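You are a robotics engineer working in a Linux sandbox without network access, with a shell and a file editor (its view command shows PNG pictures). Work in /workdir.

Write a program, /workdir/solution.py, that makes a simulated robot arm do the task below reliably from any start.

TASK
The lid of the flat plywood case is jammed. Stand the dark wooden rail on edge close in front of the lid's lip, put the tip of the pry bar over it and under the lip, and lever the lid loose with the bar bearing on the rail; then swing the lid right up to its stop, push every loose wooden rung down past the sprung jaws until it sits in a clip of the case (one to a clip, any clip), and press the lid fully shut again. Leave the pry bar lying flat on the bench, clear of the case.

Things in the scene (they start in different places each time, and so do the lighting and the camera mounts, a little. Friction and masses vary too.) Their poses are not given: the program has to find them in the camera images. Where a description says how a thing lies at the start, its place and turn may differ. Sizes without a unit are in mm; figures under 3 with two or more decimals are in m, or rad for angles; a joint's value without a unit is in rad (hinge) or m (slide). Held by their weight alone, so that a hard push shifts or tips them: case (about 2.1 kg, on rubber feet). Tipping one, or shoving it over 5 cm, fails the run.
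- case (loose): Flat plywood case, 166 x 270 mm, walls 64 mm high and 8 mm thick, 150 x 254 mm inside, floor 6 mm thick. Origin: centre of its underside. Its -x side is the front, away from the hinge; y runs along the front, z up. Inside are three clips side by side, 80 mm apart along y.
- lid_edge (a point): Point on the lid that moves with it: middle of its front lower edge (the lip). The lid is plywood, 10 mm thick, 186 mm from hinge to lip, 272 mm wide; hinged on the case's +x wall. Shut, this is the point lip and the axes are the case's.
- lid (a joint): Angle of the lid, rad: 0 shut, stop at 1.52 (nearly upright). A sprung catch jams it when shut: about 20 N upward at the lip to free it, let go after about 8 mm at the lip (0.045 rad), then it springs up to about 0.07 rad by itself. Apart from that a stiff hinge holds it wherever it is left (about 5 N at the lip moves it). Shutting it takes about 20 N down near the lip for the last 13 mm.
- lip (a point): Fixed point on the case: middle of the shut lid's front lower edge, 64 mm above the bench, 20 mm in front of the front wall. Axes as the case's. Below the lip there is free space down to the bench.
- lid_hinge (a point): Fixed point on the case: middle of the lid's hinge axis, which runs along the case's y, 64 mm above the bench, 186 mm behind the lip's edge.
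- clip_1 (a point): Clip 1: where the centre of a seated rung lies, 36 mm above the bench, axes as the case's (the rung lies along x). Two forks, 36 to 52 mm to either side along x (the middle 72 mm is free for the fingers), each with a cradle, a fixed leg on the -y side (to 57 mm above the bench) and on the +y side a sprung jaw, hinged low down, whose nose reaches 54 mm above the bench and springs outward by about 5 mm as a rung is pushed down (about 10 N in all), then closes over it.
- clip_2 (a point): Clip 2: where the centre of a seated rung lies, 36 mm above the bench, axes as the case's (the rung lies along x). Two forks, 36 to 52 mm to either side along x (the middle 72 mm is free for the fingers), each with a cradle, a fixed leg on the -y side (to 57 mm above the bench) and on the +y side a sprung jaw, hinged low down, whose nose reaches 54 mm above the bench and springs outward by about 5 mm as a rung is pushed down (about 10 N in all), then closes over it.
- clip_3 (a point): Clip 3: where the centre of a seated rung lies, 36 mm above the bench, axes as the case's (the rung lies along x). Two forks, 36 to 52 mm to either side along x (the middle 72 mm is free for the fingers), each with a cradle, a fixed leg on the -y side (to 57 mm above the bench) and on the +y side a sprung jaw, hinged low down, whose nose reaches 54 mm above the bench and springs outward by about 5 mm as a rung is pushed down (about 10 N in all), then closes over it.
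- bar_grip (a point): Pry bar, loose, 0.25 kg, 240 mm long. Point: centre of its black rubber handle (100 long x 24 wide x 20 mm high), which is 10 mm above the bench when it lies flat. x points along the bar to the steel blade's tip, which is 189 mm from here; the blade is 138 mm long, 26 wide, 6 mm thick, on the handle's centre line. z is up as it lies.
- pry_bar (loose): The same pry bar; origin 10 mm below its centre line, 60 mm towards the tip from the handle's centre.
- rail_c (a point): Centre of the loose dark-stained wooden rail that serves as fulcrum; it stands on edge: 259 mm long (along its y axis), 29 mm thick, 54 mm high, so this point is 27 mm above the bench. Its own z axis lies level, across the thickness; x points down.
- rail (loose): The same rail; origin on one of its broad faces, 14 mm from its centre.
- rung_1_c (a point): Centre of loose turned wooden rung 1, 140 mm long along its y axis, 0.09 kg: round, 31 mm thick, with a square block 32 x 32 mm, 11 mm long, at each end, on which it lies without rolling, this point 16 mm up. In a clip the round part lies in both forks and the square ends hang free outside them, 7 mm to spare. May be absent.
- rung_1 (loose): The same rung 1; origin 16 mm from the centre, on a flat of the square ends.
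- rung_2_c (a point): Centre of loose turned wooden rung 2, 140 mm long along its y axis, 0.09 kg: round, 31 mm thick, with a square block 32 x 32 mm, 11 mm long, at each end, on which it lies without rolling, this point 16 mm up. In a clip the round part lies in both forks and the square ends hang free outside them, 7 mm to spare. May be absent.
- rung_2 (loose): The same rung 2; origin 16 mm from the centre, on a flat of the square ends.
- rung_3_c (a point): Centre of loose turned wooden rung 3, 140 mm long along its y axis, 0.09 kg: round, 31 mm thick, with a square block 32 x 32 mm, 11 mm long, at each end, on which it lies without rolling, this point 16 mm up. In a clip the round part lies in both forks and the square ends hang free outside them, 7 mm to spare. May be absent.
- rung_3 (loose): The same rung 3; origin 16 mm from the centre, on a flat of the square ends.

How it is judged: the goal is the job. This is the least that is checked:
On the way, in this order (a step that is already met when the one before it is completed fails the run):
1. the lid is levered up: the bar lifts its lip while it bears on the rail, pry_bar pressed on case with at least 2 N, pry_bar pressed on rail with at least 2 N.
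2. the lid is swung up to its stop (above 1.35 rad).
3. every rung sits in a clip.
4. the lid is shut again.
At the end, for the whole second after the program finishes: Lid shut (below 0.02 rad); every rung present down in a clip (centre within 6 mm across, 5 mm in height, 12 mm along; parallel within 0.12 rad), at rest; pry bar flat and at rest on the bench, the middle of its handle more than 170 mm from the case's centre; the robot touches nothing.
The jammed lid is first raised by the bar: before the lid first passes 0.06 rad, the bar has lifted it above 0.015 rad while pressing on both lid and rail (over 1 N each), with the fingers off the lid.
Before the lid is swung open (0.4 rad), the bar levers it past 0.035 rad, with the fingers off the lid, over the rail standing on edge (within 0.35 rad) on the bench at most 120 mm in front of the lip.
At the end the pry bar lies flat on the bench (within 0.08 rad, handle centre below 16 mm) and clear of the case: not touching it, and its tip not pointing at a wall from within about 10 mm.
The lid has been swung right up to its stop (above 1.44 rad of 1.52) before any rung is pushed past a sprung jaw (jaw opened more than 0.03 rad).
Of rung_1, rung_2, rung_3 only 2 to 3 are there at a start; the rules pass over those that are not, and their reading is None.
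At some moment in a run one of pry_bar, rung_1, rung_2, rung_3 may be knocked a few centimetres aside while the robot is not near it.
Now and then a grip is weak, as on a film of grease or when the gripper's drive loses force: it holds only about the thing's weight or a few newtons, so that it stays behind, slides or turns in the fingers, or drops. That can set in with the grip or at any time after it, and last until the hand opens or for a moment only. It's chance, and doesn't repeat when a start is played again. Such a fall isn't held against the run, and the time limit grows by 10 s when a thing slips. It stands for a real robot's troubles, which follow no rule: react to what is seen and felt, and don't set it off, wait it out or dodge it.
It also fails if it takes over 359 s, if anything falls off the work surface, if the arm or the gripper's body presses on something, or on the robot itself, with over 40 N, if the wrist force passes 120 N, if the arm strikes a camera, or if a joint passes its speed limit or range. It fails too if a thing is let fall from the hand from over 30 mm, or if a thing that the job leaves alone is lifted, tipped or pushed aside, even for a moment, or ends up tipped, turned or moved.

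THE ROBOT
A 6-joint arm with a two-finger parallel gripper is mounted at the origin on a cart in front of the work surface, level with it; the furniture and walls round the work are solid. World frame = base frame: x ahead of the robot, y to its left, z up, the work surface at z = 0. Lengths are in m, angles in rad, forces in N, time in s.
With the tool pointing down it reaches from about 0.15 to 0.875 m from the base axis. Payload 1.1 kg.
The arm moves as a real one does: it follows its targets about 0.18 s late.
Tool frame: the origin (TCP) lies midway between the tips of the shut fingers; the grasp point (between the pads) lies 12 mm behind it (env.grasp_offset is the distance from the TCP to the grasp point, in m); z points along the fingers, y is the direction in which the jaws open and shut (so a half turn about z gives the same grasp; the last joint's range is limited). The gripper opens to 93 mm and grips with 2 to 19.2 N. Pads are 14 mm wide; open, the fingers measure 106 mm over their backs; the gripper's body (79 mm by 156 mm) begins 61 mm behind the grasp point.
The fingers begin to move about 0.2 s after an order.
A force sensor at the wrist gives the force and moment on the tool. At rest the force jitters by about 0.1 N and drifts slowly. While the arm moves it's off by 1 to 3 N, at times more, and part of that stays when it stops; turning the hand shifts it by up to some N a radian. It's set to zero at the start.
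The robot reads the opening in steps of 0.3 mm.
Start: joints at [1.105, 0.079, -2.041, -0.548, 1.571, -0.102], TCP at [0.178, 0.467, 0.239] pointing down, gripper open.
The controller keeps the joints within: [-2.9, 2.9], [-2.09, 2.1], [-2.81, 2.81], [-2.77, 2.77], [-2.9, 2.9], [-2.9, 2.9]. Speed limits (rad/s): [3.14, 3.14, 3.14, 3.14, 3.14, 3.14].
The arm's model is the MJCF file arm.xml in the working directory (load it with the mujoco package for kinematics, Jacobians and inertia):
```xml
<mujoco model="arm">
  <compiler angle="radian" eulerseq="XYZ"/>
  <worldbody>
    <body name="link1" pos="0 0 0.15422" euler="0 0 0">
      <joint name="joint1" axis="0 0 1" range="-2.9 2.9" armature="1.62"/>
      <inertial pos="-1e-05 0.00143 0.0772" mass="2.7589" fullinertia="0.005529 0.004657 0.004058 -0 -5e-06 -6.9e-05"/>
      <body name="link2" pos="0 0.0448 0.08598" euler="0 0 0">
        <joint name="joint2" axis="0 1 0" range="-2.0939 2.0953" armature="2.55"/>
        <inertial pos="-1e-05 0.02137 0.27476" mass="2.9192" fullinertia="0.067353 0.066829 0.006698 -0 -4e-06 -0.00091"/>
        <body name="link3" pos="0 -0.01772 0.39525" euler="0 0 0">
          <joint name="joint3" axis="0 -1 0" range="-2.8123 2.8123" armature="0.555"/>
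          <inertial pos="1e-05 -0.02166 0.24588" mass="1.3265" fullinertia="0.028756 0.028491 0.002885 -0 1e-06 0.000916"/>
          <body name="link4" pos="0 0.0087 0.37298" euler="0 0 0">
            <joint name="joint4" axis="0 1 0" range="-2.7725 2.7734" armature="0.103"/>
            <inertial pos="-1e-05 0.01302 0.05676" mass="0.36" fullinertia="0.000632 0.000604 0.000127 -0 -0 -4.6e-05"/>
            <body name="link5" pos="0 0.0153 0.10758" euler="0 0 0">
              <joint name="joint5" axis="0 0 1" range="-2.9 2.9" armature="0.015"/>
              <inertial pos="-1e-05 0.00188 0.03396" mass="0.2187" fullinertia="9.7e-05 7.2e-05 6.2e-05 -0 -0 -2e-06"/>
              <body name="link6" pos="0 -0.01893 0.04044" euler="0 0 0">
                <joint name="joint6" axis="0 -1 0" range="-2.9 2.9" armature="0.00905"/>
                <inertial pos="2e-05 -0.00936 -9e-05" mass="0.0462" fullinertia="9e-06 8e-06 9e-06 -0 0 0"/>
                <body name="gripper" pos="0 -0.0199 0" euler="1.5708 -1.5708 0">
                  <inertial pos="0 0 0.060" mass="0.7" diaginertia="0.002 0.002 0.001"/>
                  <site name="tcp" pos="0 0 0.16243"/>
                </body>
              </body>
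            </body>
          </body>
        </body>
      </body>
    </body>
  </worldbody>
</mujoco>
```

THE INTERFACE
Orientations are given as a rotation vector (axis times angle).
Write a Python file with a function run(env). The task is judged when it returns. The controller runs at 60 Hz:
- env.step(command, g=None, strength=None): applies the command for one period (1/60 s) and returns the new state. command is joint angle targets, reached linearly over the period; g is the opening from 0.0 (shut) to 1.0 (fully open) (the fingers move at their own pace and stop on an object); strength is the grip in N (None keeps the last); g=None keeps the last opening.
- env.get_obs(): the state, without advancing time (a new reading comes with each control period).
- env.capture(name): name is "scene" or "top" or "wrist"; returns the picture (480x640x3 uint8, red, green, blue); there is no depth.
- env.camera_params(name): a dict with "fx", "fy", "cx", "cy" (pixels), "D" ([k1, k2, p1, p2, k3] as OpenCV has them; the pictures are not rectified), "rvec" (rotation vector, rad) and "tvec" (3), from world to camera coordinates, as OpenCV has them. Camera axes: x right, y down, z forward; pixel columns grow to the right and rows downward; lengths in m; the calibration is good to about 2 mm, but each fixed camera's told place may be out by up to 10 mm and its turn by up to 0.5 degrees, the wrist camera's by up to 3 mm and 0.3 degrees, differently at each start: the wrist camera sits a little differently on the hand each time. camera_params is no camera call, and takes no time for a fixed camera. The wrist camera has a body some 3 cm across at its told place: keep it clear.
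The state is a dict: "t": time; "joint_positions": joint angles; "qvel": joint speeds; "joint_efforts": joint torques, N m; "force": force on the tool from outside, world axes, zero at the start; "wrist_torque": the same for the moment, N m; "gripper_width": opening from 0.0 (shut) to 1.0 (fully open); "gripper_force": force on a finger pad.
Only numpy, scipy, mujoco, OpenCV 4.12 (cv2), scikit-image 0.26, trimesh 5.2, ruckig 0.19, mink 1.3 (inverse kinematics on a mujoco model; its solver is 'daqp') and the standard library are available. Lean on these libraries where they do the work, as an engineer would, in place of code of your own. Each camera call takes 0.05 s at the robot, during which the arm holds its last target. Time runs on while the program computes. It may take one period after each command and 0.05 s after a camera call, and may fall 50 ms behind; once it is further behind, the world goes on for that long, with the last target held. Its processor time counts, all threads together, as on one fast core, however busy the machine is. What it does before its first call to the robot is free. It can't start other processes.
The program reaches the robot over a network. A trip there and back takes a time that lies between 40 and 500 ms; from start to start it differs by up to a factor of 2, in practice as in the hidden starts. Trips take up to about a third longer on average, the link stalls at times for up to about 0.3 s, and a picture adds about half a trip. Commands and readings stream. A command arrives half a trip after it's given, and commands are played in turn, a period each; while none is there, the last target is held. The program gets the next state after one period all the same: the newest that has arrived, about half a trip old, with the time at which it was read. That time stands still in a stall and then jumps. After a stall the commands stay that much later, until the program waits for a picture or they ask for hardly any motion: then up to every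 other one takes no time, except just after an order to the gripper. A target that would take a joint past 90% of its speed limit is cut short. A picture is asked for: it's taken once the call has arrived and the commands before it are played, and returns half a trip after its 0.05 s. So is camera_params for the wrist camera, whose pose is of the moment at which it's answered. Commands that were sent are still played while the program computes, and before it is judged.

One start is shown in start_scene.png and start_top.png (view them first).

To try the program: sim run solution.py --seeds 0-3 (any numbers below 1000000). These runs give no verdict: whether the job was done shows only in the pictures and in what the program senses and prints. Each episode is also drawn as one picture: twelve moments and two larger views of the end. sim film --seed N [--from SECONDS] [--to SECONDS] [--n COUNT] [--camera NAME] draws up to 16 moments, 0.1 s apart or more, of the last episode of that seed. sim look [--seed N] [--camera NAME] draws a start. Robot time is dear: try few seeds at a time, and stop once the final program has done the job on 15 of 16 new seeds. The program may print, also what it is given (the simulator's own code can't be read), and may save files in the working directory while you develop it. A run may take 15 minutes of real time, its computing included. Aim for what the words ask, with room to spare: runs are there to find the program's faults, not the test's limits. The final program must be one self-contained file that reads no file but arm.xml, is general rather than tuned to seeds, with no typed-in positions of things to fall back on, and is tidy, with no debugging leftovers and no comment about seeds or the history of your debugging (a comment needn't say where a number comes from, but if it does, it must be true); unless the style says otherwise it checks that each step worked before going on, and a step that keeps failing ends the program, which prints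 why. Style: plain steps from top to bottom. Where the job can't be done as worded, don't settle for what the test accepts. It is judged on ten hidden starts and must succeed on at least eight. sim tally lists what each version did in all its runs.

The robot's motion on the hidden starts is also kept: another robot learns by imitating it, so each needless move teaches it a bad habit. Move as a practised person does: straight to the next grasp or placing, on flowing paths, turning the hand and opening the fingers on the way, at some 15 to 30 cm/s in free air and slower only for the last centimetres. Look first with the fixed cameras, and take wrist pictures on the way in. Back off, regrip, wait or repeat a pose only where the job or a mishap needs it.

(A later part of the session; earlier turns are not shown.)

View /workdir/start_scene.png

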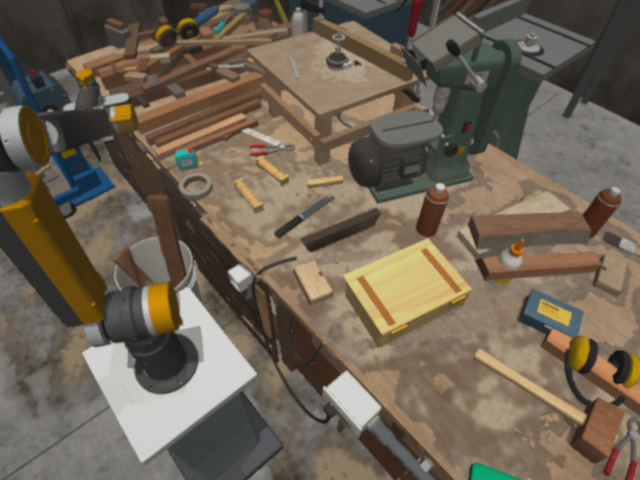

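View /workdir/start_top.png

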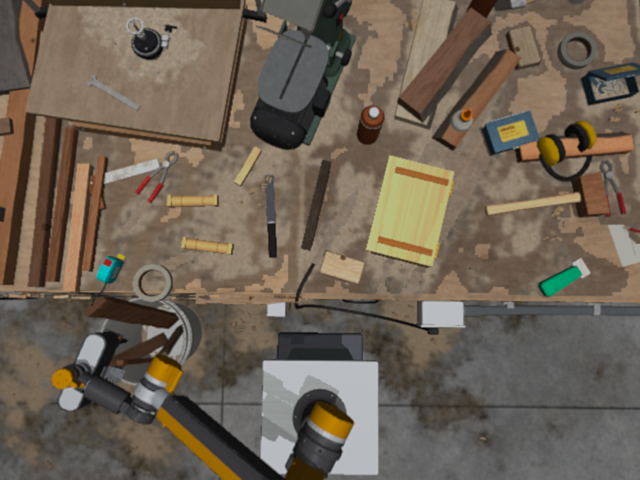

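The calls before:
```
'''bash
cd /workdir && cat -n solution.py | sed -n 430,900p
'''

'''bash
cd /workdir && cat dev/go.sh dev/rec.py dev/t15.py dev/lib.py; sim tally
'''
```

```text
   430	        self.mount_axes, self.mount_place = axes.T @ camera_axes, axes.T @ (centre - place)
   431	
   432	    def tool(self):
   433	        """The TCP's measured place and axes."""
   434	        self.actual.update(self.state["joint_positions"])
   435	        frame = self.actual.get_transform_frame_to_world("tcp", "site")
   436	        return frame.translation(), frame.rotation().as_matrix()
   437	
   438	    @property
   439	    def hand(self):
   440	        """The hand's pose at its measured place."""
   441	        return np.r_[self.tool()[0], self.pose[3:]]
   442	
   443	    @property
   444	    def width(self):
   445	        return self.state["gripper_width"] * FULL_OPENING
   446	
   447	    @property
   448	    def load(self):
   449	        return np.linalg.norm(self.state["force"])
   450	
   451	    def holds(self, shape):
   452	        return abs(self.width - shape.width) < 0.005
   453	
   454	    def send(self, pose):
   455	        axes = turn(pose[3], pose[4]) * [1, -1, -1]
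   456	        self.task.set_target(mink.SE3.from_rotation_and_translation(mink.SO3.from_matrix(axes), pose[:3]))
   457	        for _ in range(2):
   458	            self.wanted.integrate_inplace(mink.solve_ik(self.wanted, [self.task], 1.0, "daqp", 1e-8), 1.0)
   459	        self.pose = pose
   460	        self.state = self.env.step(self.wanted.q, self.opening / FULL_OPENING, GRIP_FORCE)
   461	
   462	    def wait(self, seconds, until=lambda: False):
   463	        for _ in range(round(seconds / PERIOD)):
   464	            self.send(self.pose)
   465	            if until():
   466	                break
   467	
   468	    def go(self, *legs, holding=None, limit=35.0, settle=0.0):
   469	        """Run through the legs in one flowing move and stay for `settle` seconds.
   470	
   471	        Stops and returns False if the wrist's load passes the limit or the thing that is held is lost.
   472	        """
   473	        poses, orders = trajectory(self.pose, legs)
   474	        poses = np.pad(poses, ((0, round(settle / PERIOD)), (0, 0)), "edge")
   475	        limit = max(limit, self.load + 10)
   476	        for k, pose in enumerate(poses):
   477	            self.opening = orders.get(k, self.opening)
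   478	            self.send(pose)
   479	            if self.load > limit:
   480	                for easing in np.linspace(pose, self.hand, 9)[1:]:
   481	                    self.send(easing)
   482	                return False
   483	            if holding and not self.holds(holding):
   484	                self.lost_at = self.hand
   485	                for share in np.linspace(1, 0, 12):
   486	                    self.send(self.pose + share * (pose - poses[max(k - 1, 0)]))
   487	                return False
   488	        return True
   489	
   490	    def move(self, *legs):
   491	        """A move through free air."""
   492	        if not self.go(*legs):
   493	            raise Failure("the hand ran into something")
   494	
   495	    def grasp(self, shape):
   496	        self.opening, self.lost_at = 0.0, None
   497	        self.wait(2.0, lambda: self.state["gripper_force"] > 1.0 or self.width < shape.width - 0.008)
   498	        return self.holds(shape)
   499	
   500	    def release(self, shape):
   501	        self.opening = shape.width + 0.014
   502	        self.wait(2.0, lambda: self.width > shape.width + 0.006)
   503	
   504	    def look(self, name):
   505	        image, params = self.env.capture(name), self.env.camera_params(name)
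   506	        axes, centre = camera_pose(params)
   507	        return View(image, params, axes, centre + self.camera_shifts[name])
   508	
   509	    def look_close(self, settle=0.25, hide_tips=True):
   510	        """A wrist picture, taken once the arm has caught up with its target."""
   511	        self.wait(settle)
   512	        for _ in range(4):
   513	            image, self.state = self.env.capture("wrist"), self.env.get_obs()
   514	            if np.abs(self.state["qvel"]).max() < 0.05:
   515	                break
   516	        place, axes = self.tool()
   517	        covers = [part @ axes.T + place for part in finger_covers(self.width / 2, hide_tips)]
   518	        return View(image, self.wrist, axes @ self.mount_axes, place + axes @ self.mount_place, covers)
   519	
   520	    def calibrate_wrist_camera(self):
   521	        """Correct the camera's place on the hand by where it sees the fingers."""
   522	        view, (place, axes) = self.look_close(0.0, hide_tips=False), self.tool()
   523	        tips = finger_tips(self.width / 2)
   524	        offset, agreement = fit(view, lambda x: [("dark", (part + x) @ axes.T + place) for part in tips],
   525	                                np.zeros(3), 0.005, 0.002, angles=())
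   526	        if agreement > 0.6:
   527	            self.mount_place -= offset
   528	
   529	
   530	# ---------------------------------------------------------------- the lie of the bench
   531	
   532	RAIL_GAP = 0.047  # from the lip to the middle of the rail
   533	Plan = namedtuple("Plan", "y skew slide")  # where on the lip to pry, the bar's heading, the rail's shift from the bar
   534	
   535	
   536	def find_case(top, rail):
   537	    """The shut case, its front being the long side nearer to the rail."""
   538	    pose, = search(top, case_shape(0), *SEARCHED, HALF_TURN, cell=0.004)
   539	    if local(pose, [*rail[:2], 0])[0] > 0:
   540	        pose = beside(pose, LIP_X + HINGE_X, 0, np.pi)
   541	    pose[2] = nearest_turn(pose[2], 0, 2 * np.pi)
   542	    pose, agreement = fit(top, placed(case_shape(0)), pose, 0.01)
   543	    if agreement < 0.5:
   544	        raise Failure("the top camera does not show the case")
   545	    return pose
   546	
   547	
   548	def find_offcut(top, scene, case):
   549	    """The pale offcut that lies about in front of the case. It hardly stands out, so both cameras have a say."""
   550	    middle = world(case, [LIP_X - 0.1, 0, 0])[:2]
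   551	    poses = search(top, OFFCUT, np.maximum(middle - 0.24, SEARCHED[0]), middle + [0.2, 0.14], HALF_TURN, 6)
   552	    fits = [fit(top, placed(OFFCUT), pose) for pose in poses]
   553	    return clearest([(pose, agreement + fit(scene, placed(OFFCUT), pose)[1]) for pose, agreement in fits])[0]
   554	
   555	
   556	class Room:
   557	    """How far each place on the bench is from the nearest dark or yellow thing or the offcut, some left out."""
   558	    CELL = 0.003
   559	
   560	    def __init__(self, top, case, offcut, left_out):
   561	        self.low = SEARCHED[0] - 0.12
   562	        pixels = top.grid(self.low, ((SEARCHED[1] + 0.12 - self.low) / self.CELL).astype(int), self.CELL, 0.02)
   563	        dark, yellow = (sample(top.features[name], pixels) for name in ("dark", "yellow"))
   564	        lid = world(case, box((-0.05, 0, 0.05), (-0.05, 0, 0.05), (LID_TOP,)))
   565	        plywood = np.median(sample(top.features["yellow"], top.project(lid)[None]))
   566	        taken = ((dark > np.median(dark) + 2.4) | (yellow > (np.median(yellow) + plywood) / 2)).astype(np.uint8)
   567	        cover = np.zeros_like(top.valid)
   568	        for solid in left_out:
   569	            cv2.fillConvexPoly(cover, cv2.convexHull(np.rint(top.project(solid)).astype(np.int32)), 1)
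   570	        taken[sample(cv2.dilate(cover, np.ones((7, 7))), pixels) > 0] = 0
   571	        taken = cv2.morphologyEx(taken, cv2.MORPH_OPEN, np.ones((5, 5)))
   572	        cv2.fillConvexPoly(taken, cv2.convexHull(self.cells(placed(OFFCUT)(offcut)[0][1]).astype(np.int32)), 1)
   573	        outside, inside = (cv2.distanceTransform(mask, cv2.DIST_L2, 5) for mask in (1 - taken, taken))
   574	        self.distance = self.CELL * (outside - inside)
   575	
   576	    def cells(self, points):
   577	        return ((points[..., :2] - self.low) / self.CELL)[..., ::-1]
   578	
   579	    def least(self, points):
   580	        """The least room in each row of points."""
   581	        return sample(self.distance, self.cells(points)).min(1)
   582	
   583	
   584	def plan_lever(case, for_rail, for_bar):
   585	    """Where to stand the rail and to pry: as near to the lip's middle and as square as the other things allow."""
   586	    plans = box(np.linspace(-0.1, 0.1, 21), np.linspace(-0.5, 0.5, 11), np.linspace(-0.105, 0.105, 43))
   587	    y, skew, slide = plans.T[..., None]
   588	
   589	    def in_case(ahead, aside):
   590	        x = LIP_X + ahead * np.cos(skew) - aside * np.sin(skew)
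   591	        return np.stack([x, y + ahead * np.sin(skew) + aside * np.cos(skew), 0 * x], -1)
   592	
   593	    rail, handle = in_case(-RAIL_GAP, slide + np.linspace(-0.12, 0.12, 13)), in_case(np.linspace(-0.225, -0.09, 8), 0)
   594	    rooms = np.stack([for_rail.least(world(case, rail)) - RAIL_HALF, for_bar.least(world(case, handle)) - 0.018,
   595	                      LIP_X - RAIL_HALF - rail[..., 0].max(1)])
   596	    cost = 2000 * (np.maximum(0.022 - rooms, 0) ** 2).sum(0) + (np.abs(y) + np.abs(y + slide) + 0.5 * np.abs(skew))[:, 0]
   597	    if rooms[:, cost.argmin()].min() < 0.003:
   598	        raise Failure("there is no room for the rail in front of the lip")
   599	    return Plan(*plans[cost.argmin()])
   600	
   601	
   602	class Bench:
   603	    """What is known of the things on the bench, at first from the fixed cameras."""
   604	
   605	    def __init__(self, top, scene):
   606	        rails, bars, self.rungs = find(top, RAIL, HALF_TURN), find(top, BAR, FULL_TURN), find(top, RUNG, HALF_TURN, 4, 0.85)
   607	        if not (rails and bars and 2 <= len(self.rungs) <= len(CLIPS_Y)):
   608	            raise Failure("the top camera does not show the rail, the bar and two or three rungs")
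   609	        self.rail, self.bar, self.case = rails[0], bars[0], find_case(top, rails[0])
   610	        self.case_in_scene, self.shut_in_scene = fit_case(scene, self.case, 0.0, 0.025)  # with that camera's errors
   611	        scene.centre = scene.centre + np.r_[(self.case - fit(scene, placed(case_shape(0)), self.case_in_scene)[0])[:2], 0]
   612	        case, rail, bar = ([solid for _, solid in placed(shape)(pose)]
   613	                           for shape, pose in ((case_shape(0), self.case), (RAIL, self.rail), (BAR, self.bar)))
   614	        top.hide([1.08 * solid - 0.08 * solid.mean(0) for solid in case + rail + bar])
   615	        offcut = find_offcut(top, scene, self.case)
   616	        self.room = Room(top, self.case, offcut, case + rail)
   617	        self.plan = plan_lever(self.case, self.room, Room(top, self.case, offcut, case + rail + bar))
   618	        self.filled = []
   619	
   620	    def shift(self, shift):
   621	        self.room.low = self.room.low + shift
   622	        for pose in (self.case, self.bar, *self.rungs):
   623	            pose[:2] += shift
   624	
   625	    def see_case(self, view, angle):
   626	        """Refine the case's pose from a wrist picture. Tells whether the picture shows it."""
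   627	        for reach in (0.012, 0.03):
   628	            case, agreement = fit(view, placed(case_shape(angle)), self.case, reach)
   629	            print('case', case - self.case, agreement)
   630	            if agreement > 0.7:
   631	                self.case = case
   632	                return True
   633	        return False
   634	
   635	    def pry_frame(self):
   636	        return beside(self.case, LIP_X, self.plan.y, self.plan.skew)
   637	
   638	    def rail_place(self):
   639	        return beside(self.pry_frame(), -RAIL_GAP, self.plan.slide, nearest_turn(self.case[2] + np.pi / 2, 0) - self.case[2])
   640	
   641	    def clip_grasp(self, y, z=CLIP_Z):
   642	        """The hand's pose with a rung's centre at this height over a clip, the camera away from the lid."""
   643	        return grasp_of(RUNG, beside(self.case, 0, y, np.pi), z - RUNG_Z)
   644	
   645	
   646	# ---------------------------------------------------------------- handling things
   647	
   648	TRIES = 5
   649	
   650	
   651	def rise(robot, z, blend=0.03):
   652	    return Leg(at_height(robot.pose, max(z, robot.pose[2])), blend=blend)
   653	
   654	
   655	def descent(to, z=0.04):
   656	    """The legs that come straight down from z above a pose and arrive slowly."""
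   657	    return Leg(at_height(to, to[2] + z), blend=0.03), Leg(at_height(to, to[2] + 0.012), blend=0.012), Leg(to, SLOW)
   658	
   659	
   660	def viewpoint(shape, pose, lift=0.0):
   661	    return hand_at(pose, shape.view[0], 0, shape.view[1] + lift, 0, shape.lean)
   662	
   663	
   664	def come_over(robot, shape, guess, *way):
   665	    """Move over a thing on the bench, which may have been knocked. Returns its pose, or None, and the picture."""
   666	    for _ in range(3):
   667	        robot.move(*way, Leg(viewpoint(shape, guess), opening=shape.width + 0.018))
   668	        view, way = robot.look_close(), ()
   669	        pose = find_near(view, shape, guess)
   670	        if pose is None or (np.linalg.norm(pose[:2] - guess[:2]) < 0.025 and abs(pose[2] - guess[2]) < 0.3):
   671	            break
   672	        guess = pose
   673	    return pose, view
   674	
   675	
   676	def take(robot, shape, grasp):
   677	    """Reach down to a thing and grip it."""
   678	    robot.opening = shape.width + 0.018
   679	    legs = descent(grasp) if robot.pose[2] > grasp[2] + 0.04 else [Leg(grasp, SLOW)]
   680	    return robot.go(*legs, limit=15.0, settle=0.08) and robot.grasp(shape)
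   681	
   682	
   683	def lay_down(robot, shape, grasp, *way):
   684	    """Put the held thing down on the bench and let go. Tells whether it stayed in the fingers until then."""
   685	    arrived = robot.go(*way, *descent(grasp + [0, 0, 0.0005, 0, 0], 0.07), holding=shape, limit=15.0, settle=0.15)
   686	    robot.release(shape)
   687	    return arrived
   688	
   689	
   690	def look_round(robot, bench, shape, place):
   691	    """Look for the bar or a loose rung round a place, from high up and then from right over it. Returns its grasp or None."""
   692	    heading = robot.pose[3] if shape is BAR else bench.case[2] + np.pi
   693	    hand = hand_at([*place, heading], 0.04, 0, 0.2, 0, shape.lean)
   694	    for _ in range(2):
   695	        x, y, _ = local(bench.case, hand[:3])
   696	        if x > -0.02 and abs(y) < 0.25:  # keep clear of the raised lid
   697	            hand[:3] = world(bench.case, [-0.02, y, hand[2]])
   698	        robot.move(rise(robot, 0.12), Leg(hand, opening=0.07))
   699	        view = robot.look_close()
   700	        view.hide([solid for y in bench.filled for _, solid in held(RUNG)(bench.clip_grasp(y))])
   701	        grasp = find_fallen_bar(view, place) if shape is BAR else find_fallen_rung(view, place)
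   702	        if grasp is None:
   703	            return None
   704	        yaw = nearest_turn(grasp[3], 0, 2 * np.pi) if shape is BAR else nearest_turn(grasp[3], heading)
   705	        tilt, lift = (grasp[4] - shape.lean) * np.cos(yaw - grasp[3]), max(grasp[2] - shape.grip[2], 0)
   706	        pose = np.r_[pose_of(shape, grasp)[:2], yaw]
   707	        hand, place = viewpoint(shape, pose, lift), pose[:2]
   708	    if lift < 0.006 and abs(tilt) < 0.06:
   709	        return grasp_of(shape, pose)
   710	    if shape is RUNG:
   711	        tilt = np.clip(tilt, -0.3 if local(bench.case, grasp[:3])[0] < LIP_X else 0.0, 0.3)  # never lean into the lid
   712	    return grasp_of(shape, pose, lift) + [0, 0, 0, 0, tilt]
   713	
   714	
   715	def hunt(robot, bench, shape, place):
   716	    """The grasp of the bar or of a loose rung after a mishap: round a place, else on the bench, else in the case."""
   717	    def places():
   718	        yield place[:2]
   719	        robot.move(Leg(robot.start))
   720	        yield from (pose[:2] for pose in find(robot.look("top"), shape, FULL_TURN, 4, 0.6))
   721	        yield bench.case[:2]
   722	
   723	    for spot in places():
   724	        grasp = look_round(robot, bench, shape, spot)
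   725	        if grasp is not None:
   726	            return grasp
   727	    raise Failure("the pry bar is lost" if shape is BAR else "a rung is lost")
   728	
   729	
   730	def find_again(robot, bench, shape, lain):
   731	    """The grasp of a thing that has left the fingers. If the hand is still where it lay, it is probably there."""
   732	    place = robot.hand if robot.lost_at is None else robot.lost_at
   733	    if lain[2] <= shape.grip[2] and np.linalg.norm(place[:2] - lain[:2]) < 0.05:
   734	        pose, _ = come_over(robot, shape, pose_of(shape, lain), rise(robot, 0.05))
   735	        if pose is not None:
   736	            return grasp_of(shape, pose)
   737	    return hunt(robot, bench, shape, place)
   738	
   739	
   740	# ---------------------------------------------------------------- step 1: stand the rail before the lip
   741	
   742	def rail_route(room, rail, place):
   743	    """The poses to carry the rail through and how high: just over the bench if there is a free way, so it cannot fall far."""
   744	    def least_room(poses):
   745	        return room.least(np.array([world(pose, box(np.linspace(-0.12, 0.12, 13), (0,), (0,))) for pose in poses])).min()
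   746	
   747	    needed = min(RAIL_HALF + 0.012, least_room([rail, place]) - 0.002)
   748	    for swerve in (0.0, 0.02, 0.04, 0.06):
   749	        poses = [beside(rail + share * (place - rail), swerve * np.sin(np.pi * share), 0) for share in np.linspace(0, 1, 13)]
   750	        if least_room(poses) > needed:
   751	            return poses[2::2], 0.010
   752	    return [place], 0.045
   753	
   754	
   755	def stands_right(bench):
   756	    error = local(bench.rail_place(), [*bench.rail[:2], 0])
   757	    return abs(error[0]) < 0.012 and abs(error[1]) < 0.007 and abs(bench.rail[2] - bench.rail_place()[2]) < 0.08
   758	
   759	
   760	def stand_rail(robot, bench):
   761	    # A rail that goes past the end of the lip is held off its middle, so that the hand keeps away from the tall things there.
   762	    out = local(bench.case, [*bench.rail_place()[:2], 0])[1]
   763	    along = np.clip(np.clip(out, -0.09, 0.09) - out, -0.04, 0.04) * np.sin(bench.rail_place()[2] - bench.case[2])
   764	
   765	    def hand(pose, lift=0.0):
   766	        return grasp_of(RAIL, beside(pose, along, 0), lift)
   767	
   768	    for attempt in range(TRIES):
   769	        rail, view = come_over(robot, RAIL, bench.rail, rise(robot, 0.1))
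   770	        if rail is None:
   771	            raise Failure("the rail is not standing where it was")
   772	        if attempt == 0:
   773	            robot.camera_shifts["top"][:2] = (rail - bench.rail)[:2]
   774	            bench.shift((rail - bench.rail)[:2])
   775	        bench.rail, place = rail, bench.rail_place()
   776	        if attempt > 0 and stands_right(bench):
   777	            bench.see_case(view, 0.0)
   778	            return
   779	        carried = False
   780	        if take(robot, RAIL, hand(rail)):
   781	            route, lift = rail_route(bench.room, rail, place)
   782	            carried = robot.go(Leg(hand(rail, lift), blend=0.007), Leg([hand(pose, lift) for pose in route], blend=0.015),
   783	                               Leg(hand(place), SLOW), holding=RAIL, limit=12.0, settle=0.3)
   784	            bench.rail = beside(pose_of(RAIL, robot.hand if robot.lost_at is None else robot.lost_at), -along, 0)
   785	        robot.release(RAIL)
   786	        if carried:
   787	            view = robot.look_close(0.0)
   788	            bench.rail, agreement = fit(view, placed(RAIL), place)
   789	            print('rail', bench.rail - place, agreement)
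   790	            if agreement > 0.6 and stands_right(bench):
   791	                bench.see_case(view, 0.0)
   792	                return
   793	    raise Failure("the rail cannot be stood in front of the lip")
   794	
   795	
   796	# ---------------------------------------------------------------- step 2: lever the lid loose
   797	
   798	BITE, STROKE = 0.013, 0.27  # how far the tip goes under the lip, and how far the bar is tilted
   799	
   800	
   801	def lever_pose(bench, forward, tilt, back=0.0, up=0.0):
   802	    """The hand's pose with the blade bearing on the rail, its tip tilted up and drawn back along its length."""
   803	    frame = bench.pry_frame()
   804	    a, b = local(frame, world(bench.rail, box((-0.1, 0.1), (0,), (0,))))
   805	    outer_edge = a[0] - a[1] * (b[0] - a[0]) / (b[1] - a[1]) - RAIL_HALF
   806	    from_edge = [BITE - outer_edge - BAR_TIP + BAR.grip[0] - forward - back, 0, BAR.grip[2] - BLADE_UNDERSIDE]
   807	    x, _, z = turn(0, -tilt) @ from_edge + [outer_edge, 0, RAIL_TOP + up + 2 * RAIL_HALF * max(-tilt, 0)]
   808	    return hand_at(frame, x, 0, z, 0, -tilt)
   809	
   810	
   811	def lift_bar(grasp):
   812	    """The legs that lift the bar level, drawing it back first, and further if it leans, as it may under the lip."""
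   813	    back = np.r_[turn(grasp[3]) @ [-0.04 if grasp[4] < -0.1 else -0.008, 0, 0.012], 0, 0]
   814	    return Leg(grasp + back, blend=0.012), Leg(np.r_[(grasp + back)[:2], 0.085, grasp[3], 0], blend=0.03)
   815	
   816	
   817	def pry(robot, bench, grasp):
   818	    """Bring the bar to the rail and, if it sits well in the fingers, lever. Returns the legs that lead away."""
   819	    if not robot.go(*lift_bar(grasp), Leg(lever_pose(bench, 0, 0, 0.035, 0.032)), holding=BAR):
   820	        return [rise(robot, 0.1)]
   821	    seen = fit_grasp(robot.look_close(), BAR, [robot.pose])
   822	    if seen is None:
   823	        return [rise(robot, 0.11)]
   824	    (forward, _, up), droop = (seen - robot.hand)[:3] @ turn(seen[3]), seen[4] - robot.pose[4]
   825	    print('bar slip', np.array([forward, up, droop]))
   826	    if abs(forward) > 0.012 or abs(up) > 0.007 or abs(up - droop * (BAR_TIP - BAR.grip[0])) > 0.007:
   827	        return [rise(robot, 0.11)]
   828	
   829	    def at(*args):
   830	        return lever_pose(bench, forward, *args)
   831	
   832	    robot.go(Leg(at(-0.1, 0.028, 0.002), 0.15, 0.008), Leg(at(-0.1, 0, 0.002), SLOW, 0.004),
   833	             Leg([at(tilt) for tilt in np.linspace(0, STROKE, 4)], 0.045), holding=BAR, settle=0.15)
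   834	    return [Leg(at(0), 0.12, 0.012), Leg(at(0, 0.032, 0.004), 0.12, 0.014), Leg(at(0, 0.04, 0.035), blend=0.025)]
   835	
   836	
   837	def lever_lid(robot, bench):
   838	    pose, _ = come_over(robot, BAR, bench.bar, rise(robot, 0.1, 0.04))
   839	    grasp = hunt(robot, bench, BAR, bench.bar) if pose is None else grasp_of(BAR, pose)
   840	    home, loose = pose_of(BAR, grasp), False
   841	    for _ in range(TRIES):
   842	        laid = False
   843	        if take(robot, BAR, grasp):
   844	            way = lift_bar(grasp) if loose else pry(robot, bench, grasp)
   845	            laid = robot.holds(BAR) and lay_down(robot, BAR, grasp_of(BAR, home), *way)
   846	        robot.release(BAR)
   847	        pose, agreement = fit(robot.look_close(0.0), placed(BAR), home) if laid else (None, 0)
   848	        print('bar laid', agreement)
   849	        grasp = grasp_of(BAR, pose) if agreement > 0.6 else find_again(robot, bench, BAR, grasp_of(BAR, home))
   850	        angle = fit_case(robot.look("scene"), bench.case_in_scene, 0.07, 0.02)[1] - bench.shut_in_scene
   851	        print('lid', angle)
   852	        loose = angle > 0.07
   853	        if loose and grasp[4] == 0 and np.linalg.norm(pose_of(BAR, grasp)[:2] - home[:2]) < 0.04:
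   854	            return
   855	    raise Failure("the pry bar cannot be laid down" if loose else "the lid does not come loose")
   856	
   857	
   858	# ---------------------------------------------------------------- step 3: swing the lid up
   859	
   860	def lifting_pose(case, angle):
   861	    """The hand's pose with the shut fingertips under the lip of the lid at this angle, beside its catch."""
   862	    lean = np.interp(angle, (0.7, LID_STOP), (0.9, 0.5))
   863	    slope = max(np.pi / 2 - lean - angle, 0)
   864	    corner = on_lid(angle, [0.013 * np.cos(slope) - LID_LENGTH, -0.04, -0.013 * np.sin(slope)])
   865	    return hand_at(case, *(corner - FINGERTIP_HALF * np.array([np.cos(lean), 0, np.sin(lean)])), np.pi, lean)
   866	
   867	
   868	def swing_lid_up(robot, bench):
   869	    """Leaves the hand over the first rung, out of the top camera's way, and returns the picture taken there."""
   870	    angle = 0.07
   871	    for _ in range(3):
   872	        under, back = lifting_pose(bench.case, angle - 0.04), np.r_[turn(bench.case[2]) @ [-0.8, 0, 0.6], 0, 0]
   873	        arc = [lifting_pose(bench.case, a) for a in np.linspace(min(angle + 0.03, 1.4), 1.4, 14)]
   874	        robot.go(rise(robot, 0.09, 0.04), Leg(under + 0.07 * back, blend=0.035, opening=0.0), Leg(under + 0.025 * back, blend=0.018),
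   875	                 Leg(under, SLOW, 0.003), Leg(arc, 0.16, 0.01), Leg(lifting_pose(bench.case, LID_STOP + 0.01), 0.06), limit=25.0, settle=0.15)
   876	        seen = approach_rung(robot, bench, Leg(robot.pose + 0.05 * back * [1, 1, 0.3, 0, 0], blend=0.035))
   877	        bench.case, angle = fit_case(robot.look("top"), bench.case, LID_STOP, 0.02)
   878	        print('lid', angle)
   879	        if angle > LID_STOP - 0.05:
   880	            return seen
   881	    raise Failure("the lid does not go up to its stop")
   882	
   883	
   884	# ---------------------------------------------------------------- step 4: clip the rungs in
   885	
   886	HOVER = 0.11  # the height of a carried rung's centre
   887	
   888	
   889	def approach_rung(robot, bench, *way):
   890	    """Move over the next rung. Returns its grasp, or None if it is not there."""
   891	    guess = np.r_[bench.rungs[0][:2], nearest_turn(bench.rungs[0][2], bench.case[2] + np.pi)]
   892	    pose, _ = come_over(robot, RUNG, guess, *way)
   893	    if pose is None:
   894	        return None
   895	    bench.rungs.sort(key=lambda other: np.linalg.norm(other[:2] - pose[:2]))
   896	    return grasp_of(RUNG, pose)
   897	
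   898	
   899	def over_clip(bench, y, grasp, height):
   900	    """Whether a rung lies along a clip, at most this far above its seat."""
```

```text
cd /workdir; cat solution.py dev/rec.py > dev/recorded_$$.py; echo "FAULTS=[$2]" >> dev/recorded_$$.py; sim run dev/recorded_$$.py --seeds $1; rm dev/recorded_$$.py


# ---- development recorder
import pickle as _pickle, hashlib as _h, traceback as _tb, sys as _sys
_run = run
class _Rec:
    def __init__(s, env): s.env=env; s.log=[]; s.pics=[]; s.calls={}; s.fault=None
    def __getattr__(s, n): return getattr(s.env, n)
    def step(s, q, g=None, f=None):
        fr=_sys._getframe(1); r=fr.f_locals['self']; names=[]
        while fr and fr.f_code.co_name!='run':
            n=fr.f_code.co_name; names.append(n); c=s.calls.setdefault(n,[None,0,0])
            if c[0] is not fr: c[:]=[fr,c[1]+1,0]
            c[2]+=1; fr=fr.f_back
        for n,k,delay,kind in FAULTS:
            if n in names and s.calls[n][1]==k and s.calls[n][2]==int(delay*60)+1: s.fault=[kind,0]; print('INJECT',n,kind)
        if s.fault:
            s.fault[1]+=1
            if g>0: s.fault=None
            elif s.fault[0]=='weak': f=2.0
            elif s.fault[1]<20: g=(r.width+.004)/.093 if s.fault[1]==1 else s.g
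            else: s.fault=None
        s.g=g; o=s.env.step(q,g,f)
        s.log.append((r.pose.copy(),np.array(q),o,g,names[-1])); return o
    def capture(s, n):
        im=s.env.capture(n); s.pics.append([n,im,None,s.env.get_obs()]); return im
def run(env):
    rec=_Rec(env); init=View.__init__
    def hooked(v,image,params,axes,centre,hidden=()):
        rec.pics[-1][2]=(params,axes.copy(),centre.copy(),hidden); init(v,image,params,axes,centre,hidden)
    View.__init__=hooked
    global print
    import builtins
    print=lambda *a: builtins.print('%.1f'%env.get_obs()['t'],*a)
    np.set_printoptions(precision=4,suppress=True,linewidth=170)
    try: _run(rec)
    except Exception: _tb.print_exc(file=_sys.stdout)
    finally:
        View.__init__=init
        import time; n=int(time.time()*10)%100000; builtins.print('saved runs/%d.pkl'%n)
        _pickle.dump(dict(log=rec.log,pics=rec.pics),open('runs/%d.pkl'%n,'wb'))
from lib import *
L=pickle.load(open('data/looks.pkl','rb'))
def mk(k): im,c=L[k]; return View(im,c,*camera_pose(c))
tiles=[]; T=[]; Fa=[]
fo=solution.find_offcut
def f2(*a):
    global off; off=fo(*a); return off
solution.find_offcut=f2
for s in range(128):
    top=mk(('top',s)); fits=sorted([fit(top,placed(RUNG),p) for p in search(top,RUNG,*SEARCHED,HALF_TURN,6)],key=lambda r:-r[1]); keep=[]
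    for p,a in fits:
        if all((np.abs(local(o,[*p[:2],0])[:2])>[.13,.025]).any() for o,_ in keep): keep.append((p,a))
    ag=[a for _,a in keep]; T+= [(round(a,2),s) for a in ag if a>.8]; Fa+=[(round(a,2),s) for a in ag if a<=.8]
    try:
        b=Bench(top,mk(('scene',s))); r,l=rail_route(b.room,b.rail,b.rail_place())
        if b.plan.skew!=0 or abs(b.plan.y)>0 or len(b.rungs)!=sum(a>.8 for a in ag): print(s,len(b.rungs),np.array(b.plan),l,b.rail_place())
    except Failure as e: print(s,e); continue
    if s>=48:
        im=top.image[...,::-1].copy()
        for sh,p,c in [(RAIL,b.rail_place(),(0,255,0)),(OFFCUT,off,(0,0,255)),(BAR,b.bar,(0,255,255)),(BAR,beside(b.pry_frame(),BITE-BAR_TIP,0),(0,255,0))]+[(RUNG,p,(255,0,0)) for p in b.rungs]: draw(top,placed(sh)(p),im,c)
        im=im[120:320,140:490].copy(); cv2.putText(im,str(s),(5,20),0,.6,(255,255,0),2); tiles.append(im)
print(sorted(T)[:8],sorted(Fa)[-8:])
tile(tiles[:40],5,'m0.png'); tile(tiles[40:],5,'m1.png')
import sys,pickle,time; sys.path.insert(0,'.'); sys.path.insert(0,'dev')
from solution import *
import solution
from core0 import fk
np.set_printoptions(precision=4,suppress=True,linewidth=170)
def load(n): return pickle.load(open(f'runs/{n}.pkl','rb'))
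def view(d,i): p=d['pics'][i]; return View(p[1],*p[2])
def draw(v,parts,im=None,col=(255,255,0)):
    im=v.image[...,::-1].copy() if im is None else im
    for _,q in parts: cv2.polylines(im,[cv2.convexHull(np.rint(v.project(q)*8).astype(np.int32))],True,col,1,16,3)
    return im
def tile(ims,n=3,name='m.png'):
    ims=[cv2.cvtColor(i,cv2.COLOR_GRAY2BGR) if i.ndim==2 else i for i in ims]
    while len(ims)%n: ims.append(ims[0]*0)
    cv2.imwrite(name,np.vstack([np.hstack(ims[i:i+n]) for i in range(0,len(ims),n)]))
version 1, dev/p0.py: 2 runs, on seeds 0-1; peak wrist force 0 N, highest fall 0 mm, largest shift of a thing to be left alone 0 mm
version 2, dev/p1.py: 1 runs, on seeds 1; peak wrist force 1 N, highest fall 0 mm, largest shift of a thing to be left alone 0 mm
version 3, dev/e1.py: 1 runs, on seeds 0; peak wrist force 21 N, highest fall 0 mm, largest shift of a thing to be left alone 0 mm
version 4, dev/recorded.py: 1 runs, on seeds 0; peak wrist force 34 N, highest fall 0 mm, largest shift of a thing to be left alone 0 mm
version 5, dev/recorded.py: 4 runs, on seeds 1-4; peak wrist force 21 N, highest fall 1 mm, largest shift of a thing to be left alone 0 mm
version 6, dev/recorded_3765.py: 1 runs, on seeds 10; peak wrist force 3 N, highest fall 0 mm, largest shift of a thing to be left alone 0 mm
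version 7, dev/recorded_3764.py: 1 runs, on seeds 3; peak wrist force 24 N, highest fall 23 mm, largest shift of a thing to be left alone 0 mm
version 8, dev/recorded_3763.py: 1 runs, on seeds 2; peak wrist force 22 N, highest fall 59 mm, largest shift of a thing to be left alone 0 mm
The program as it stands hasn't run.
```

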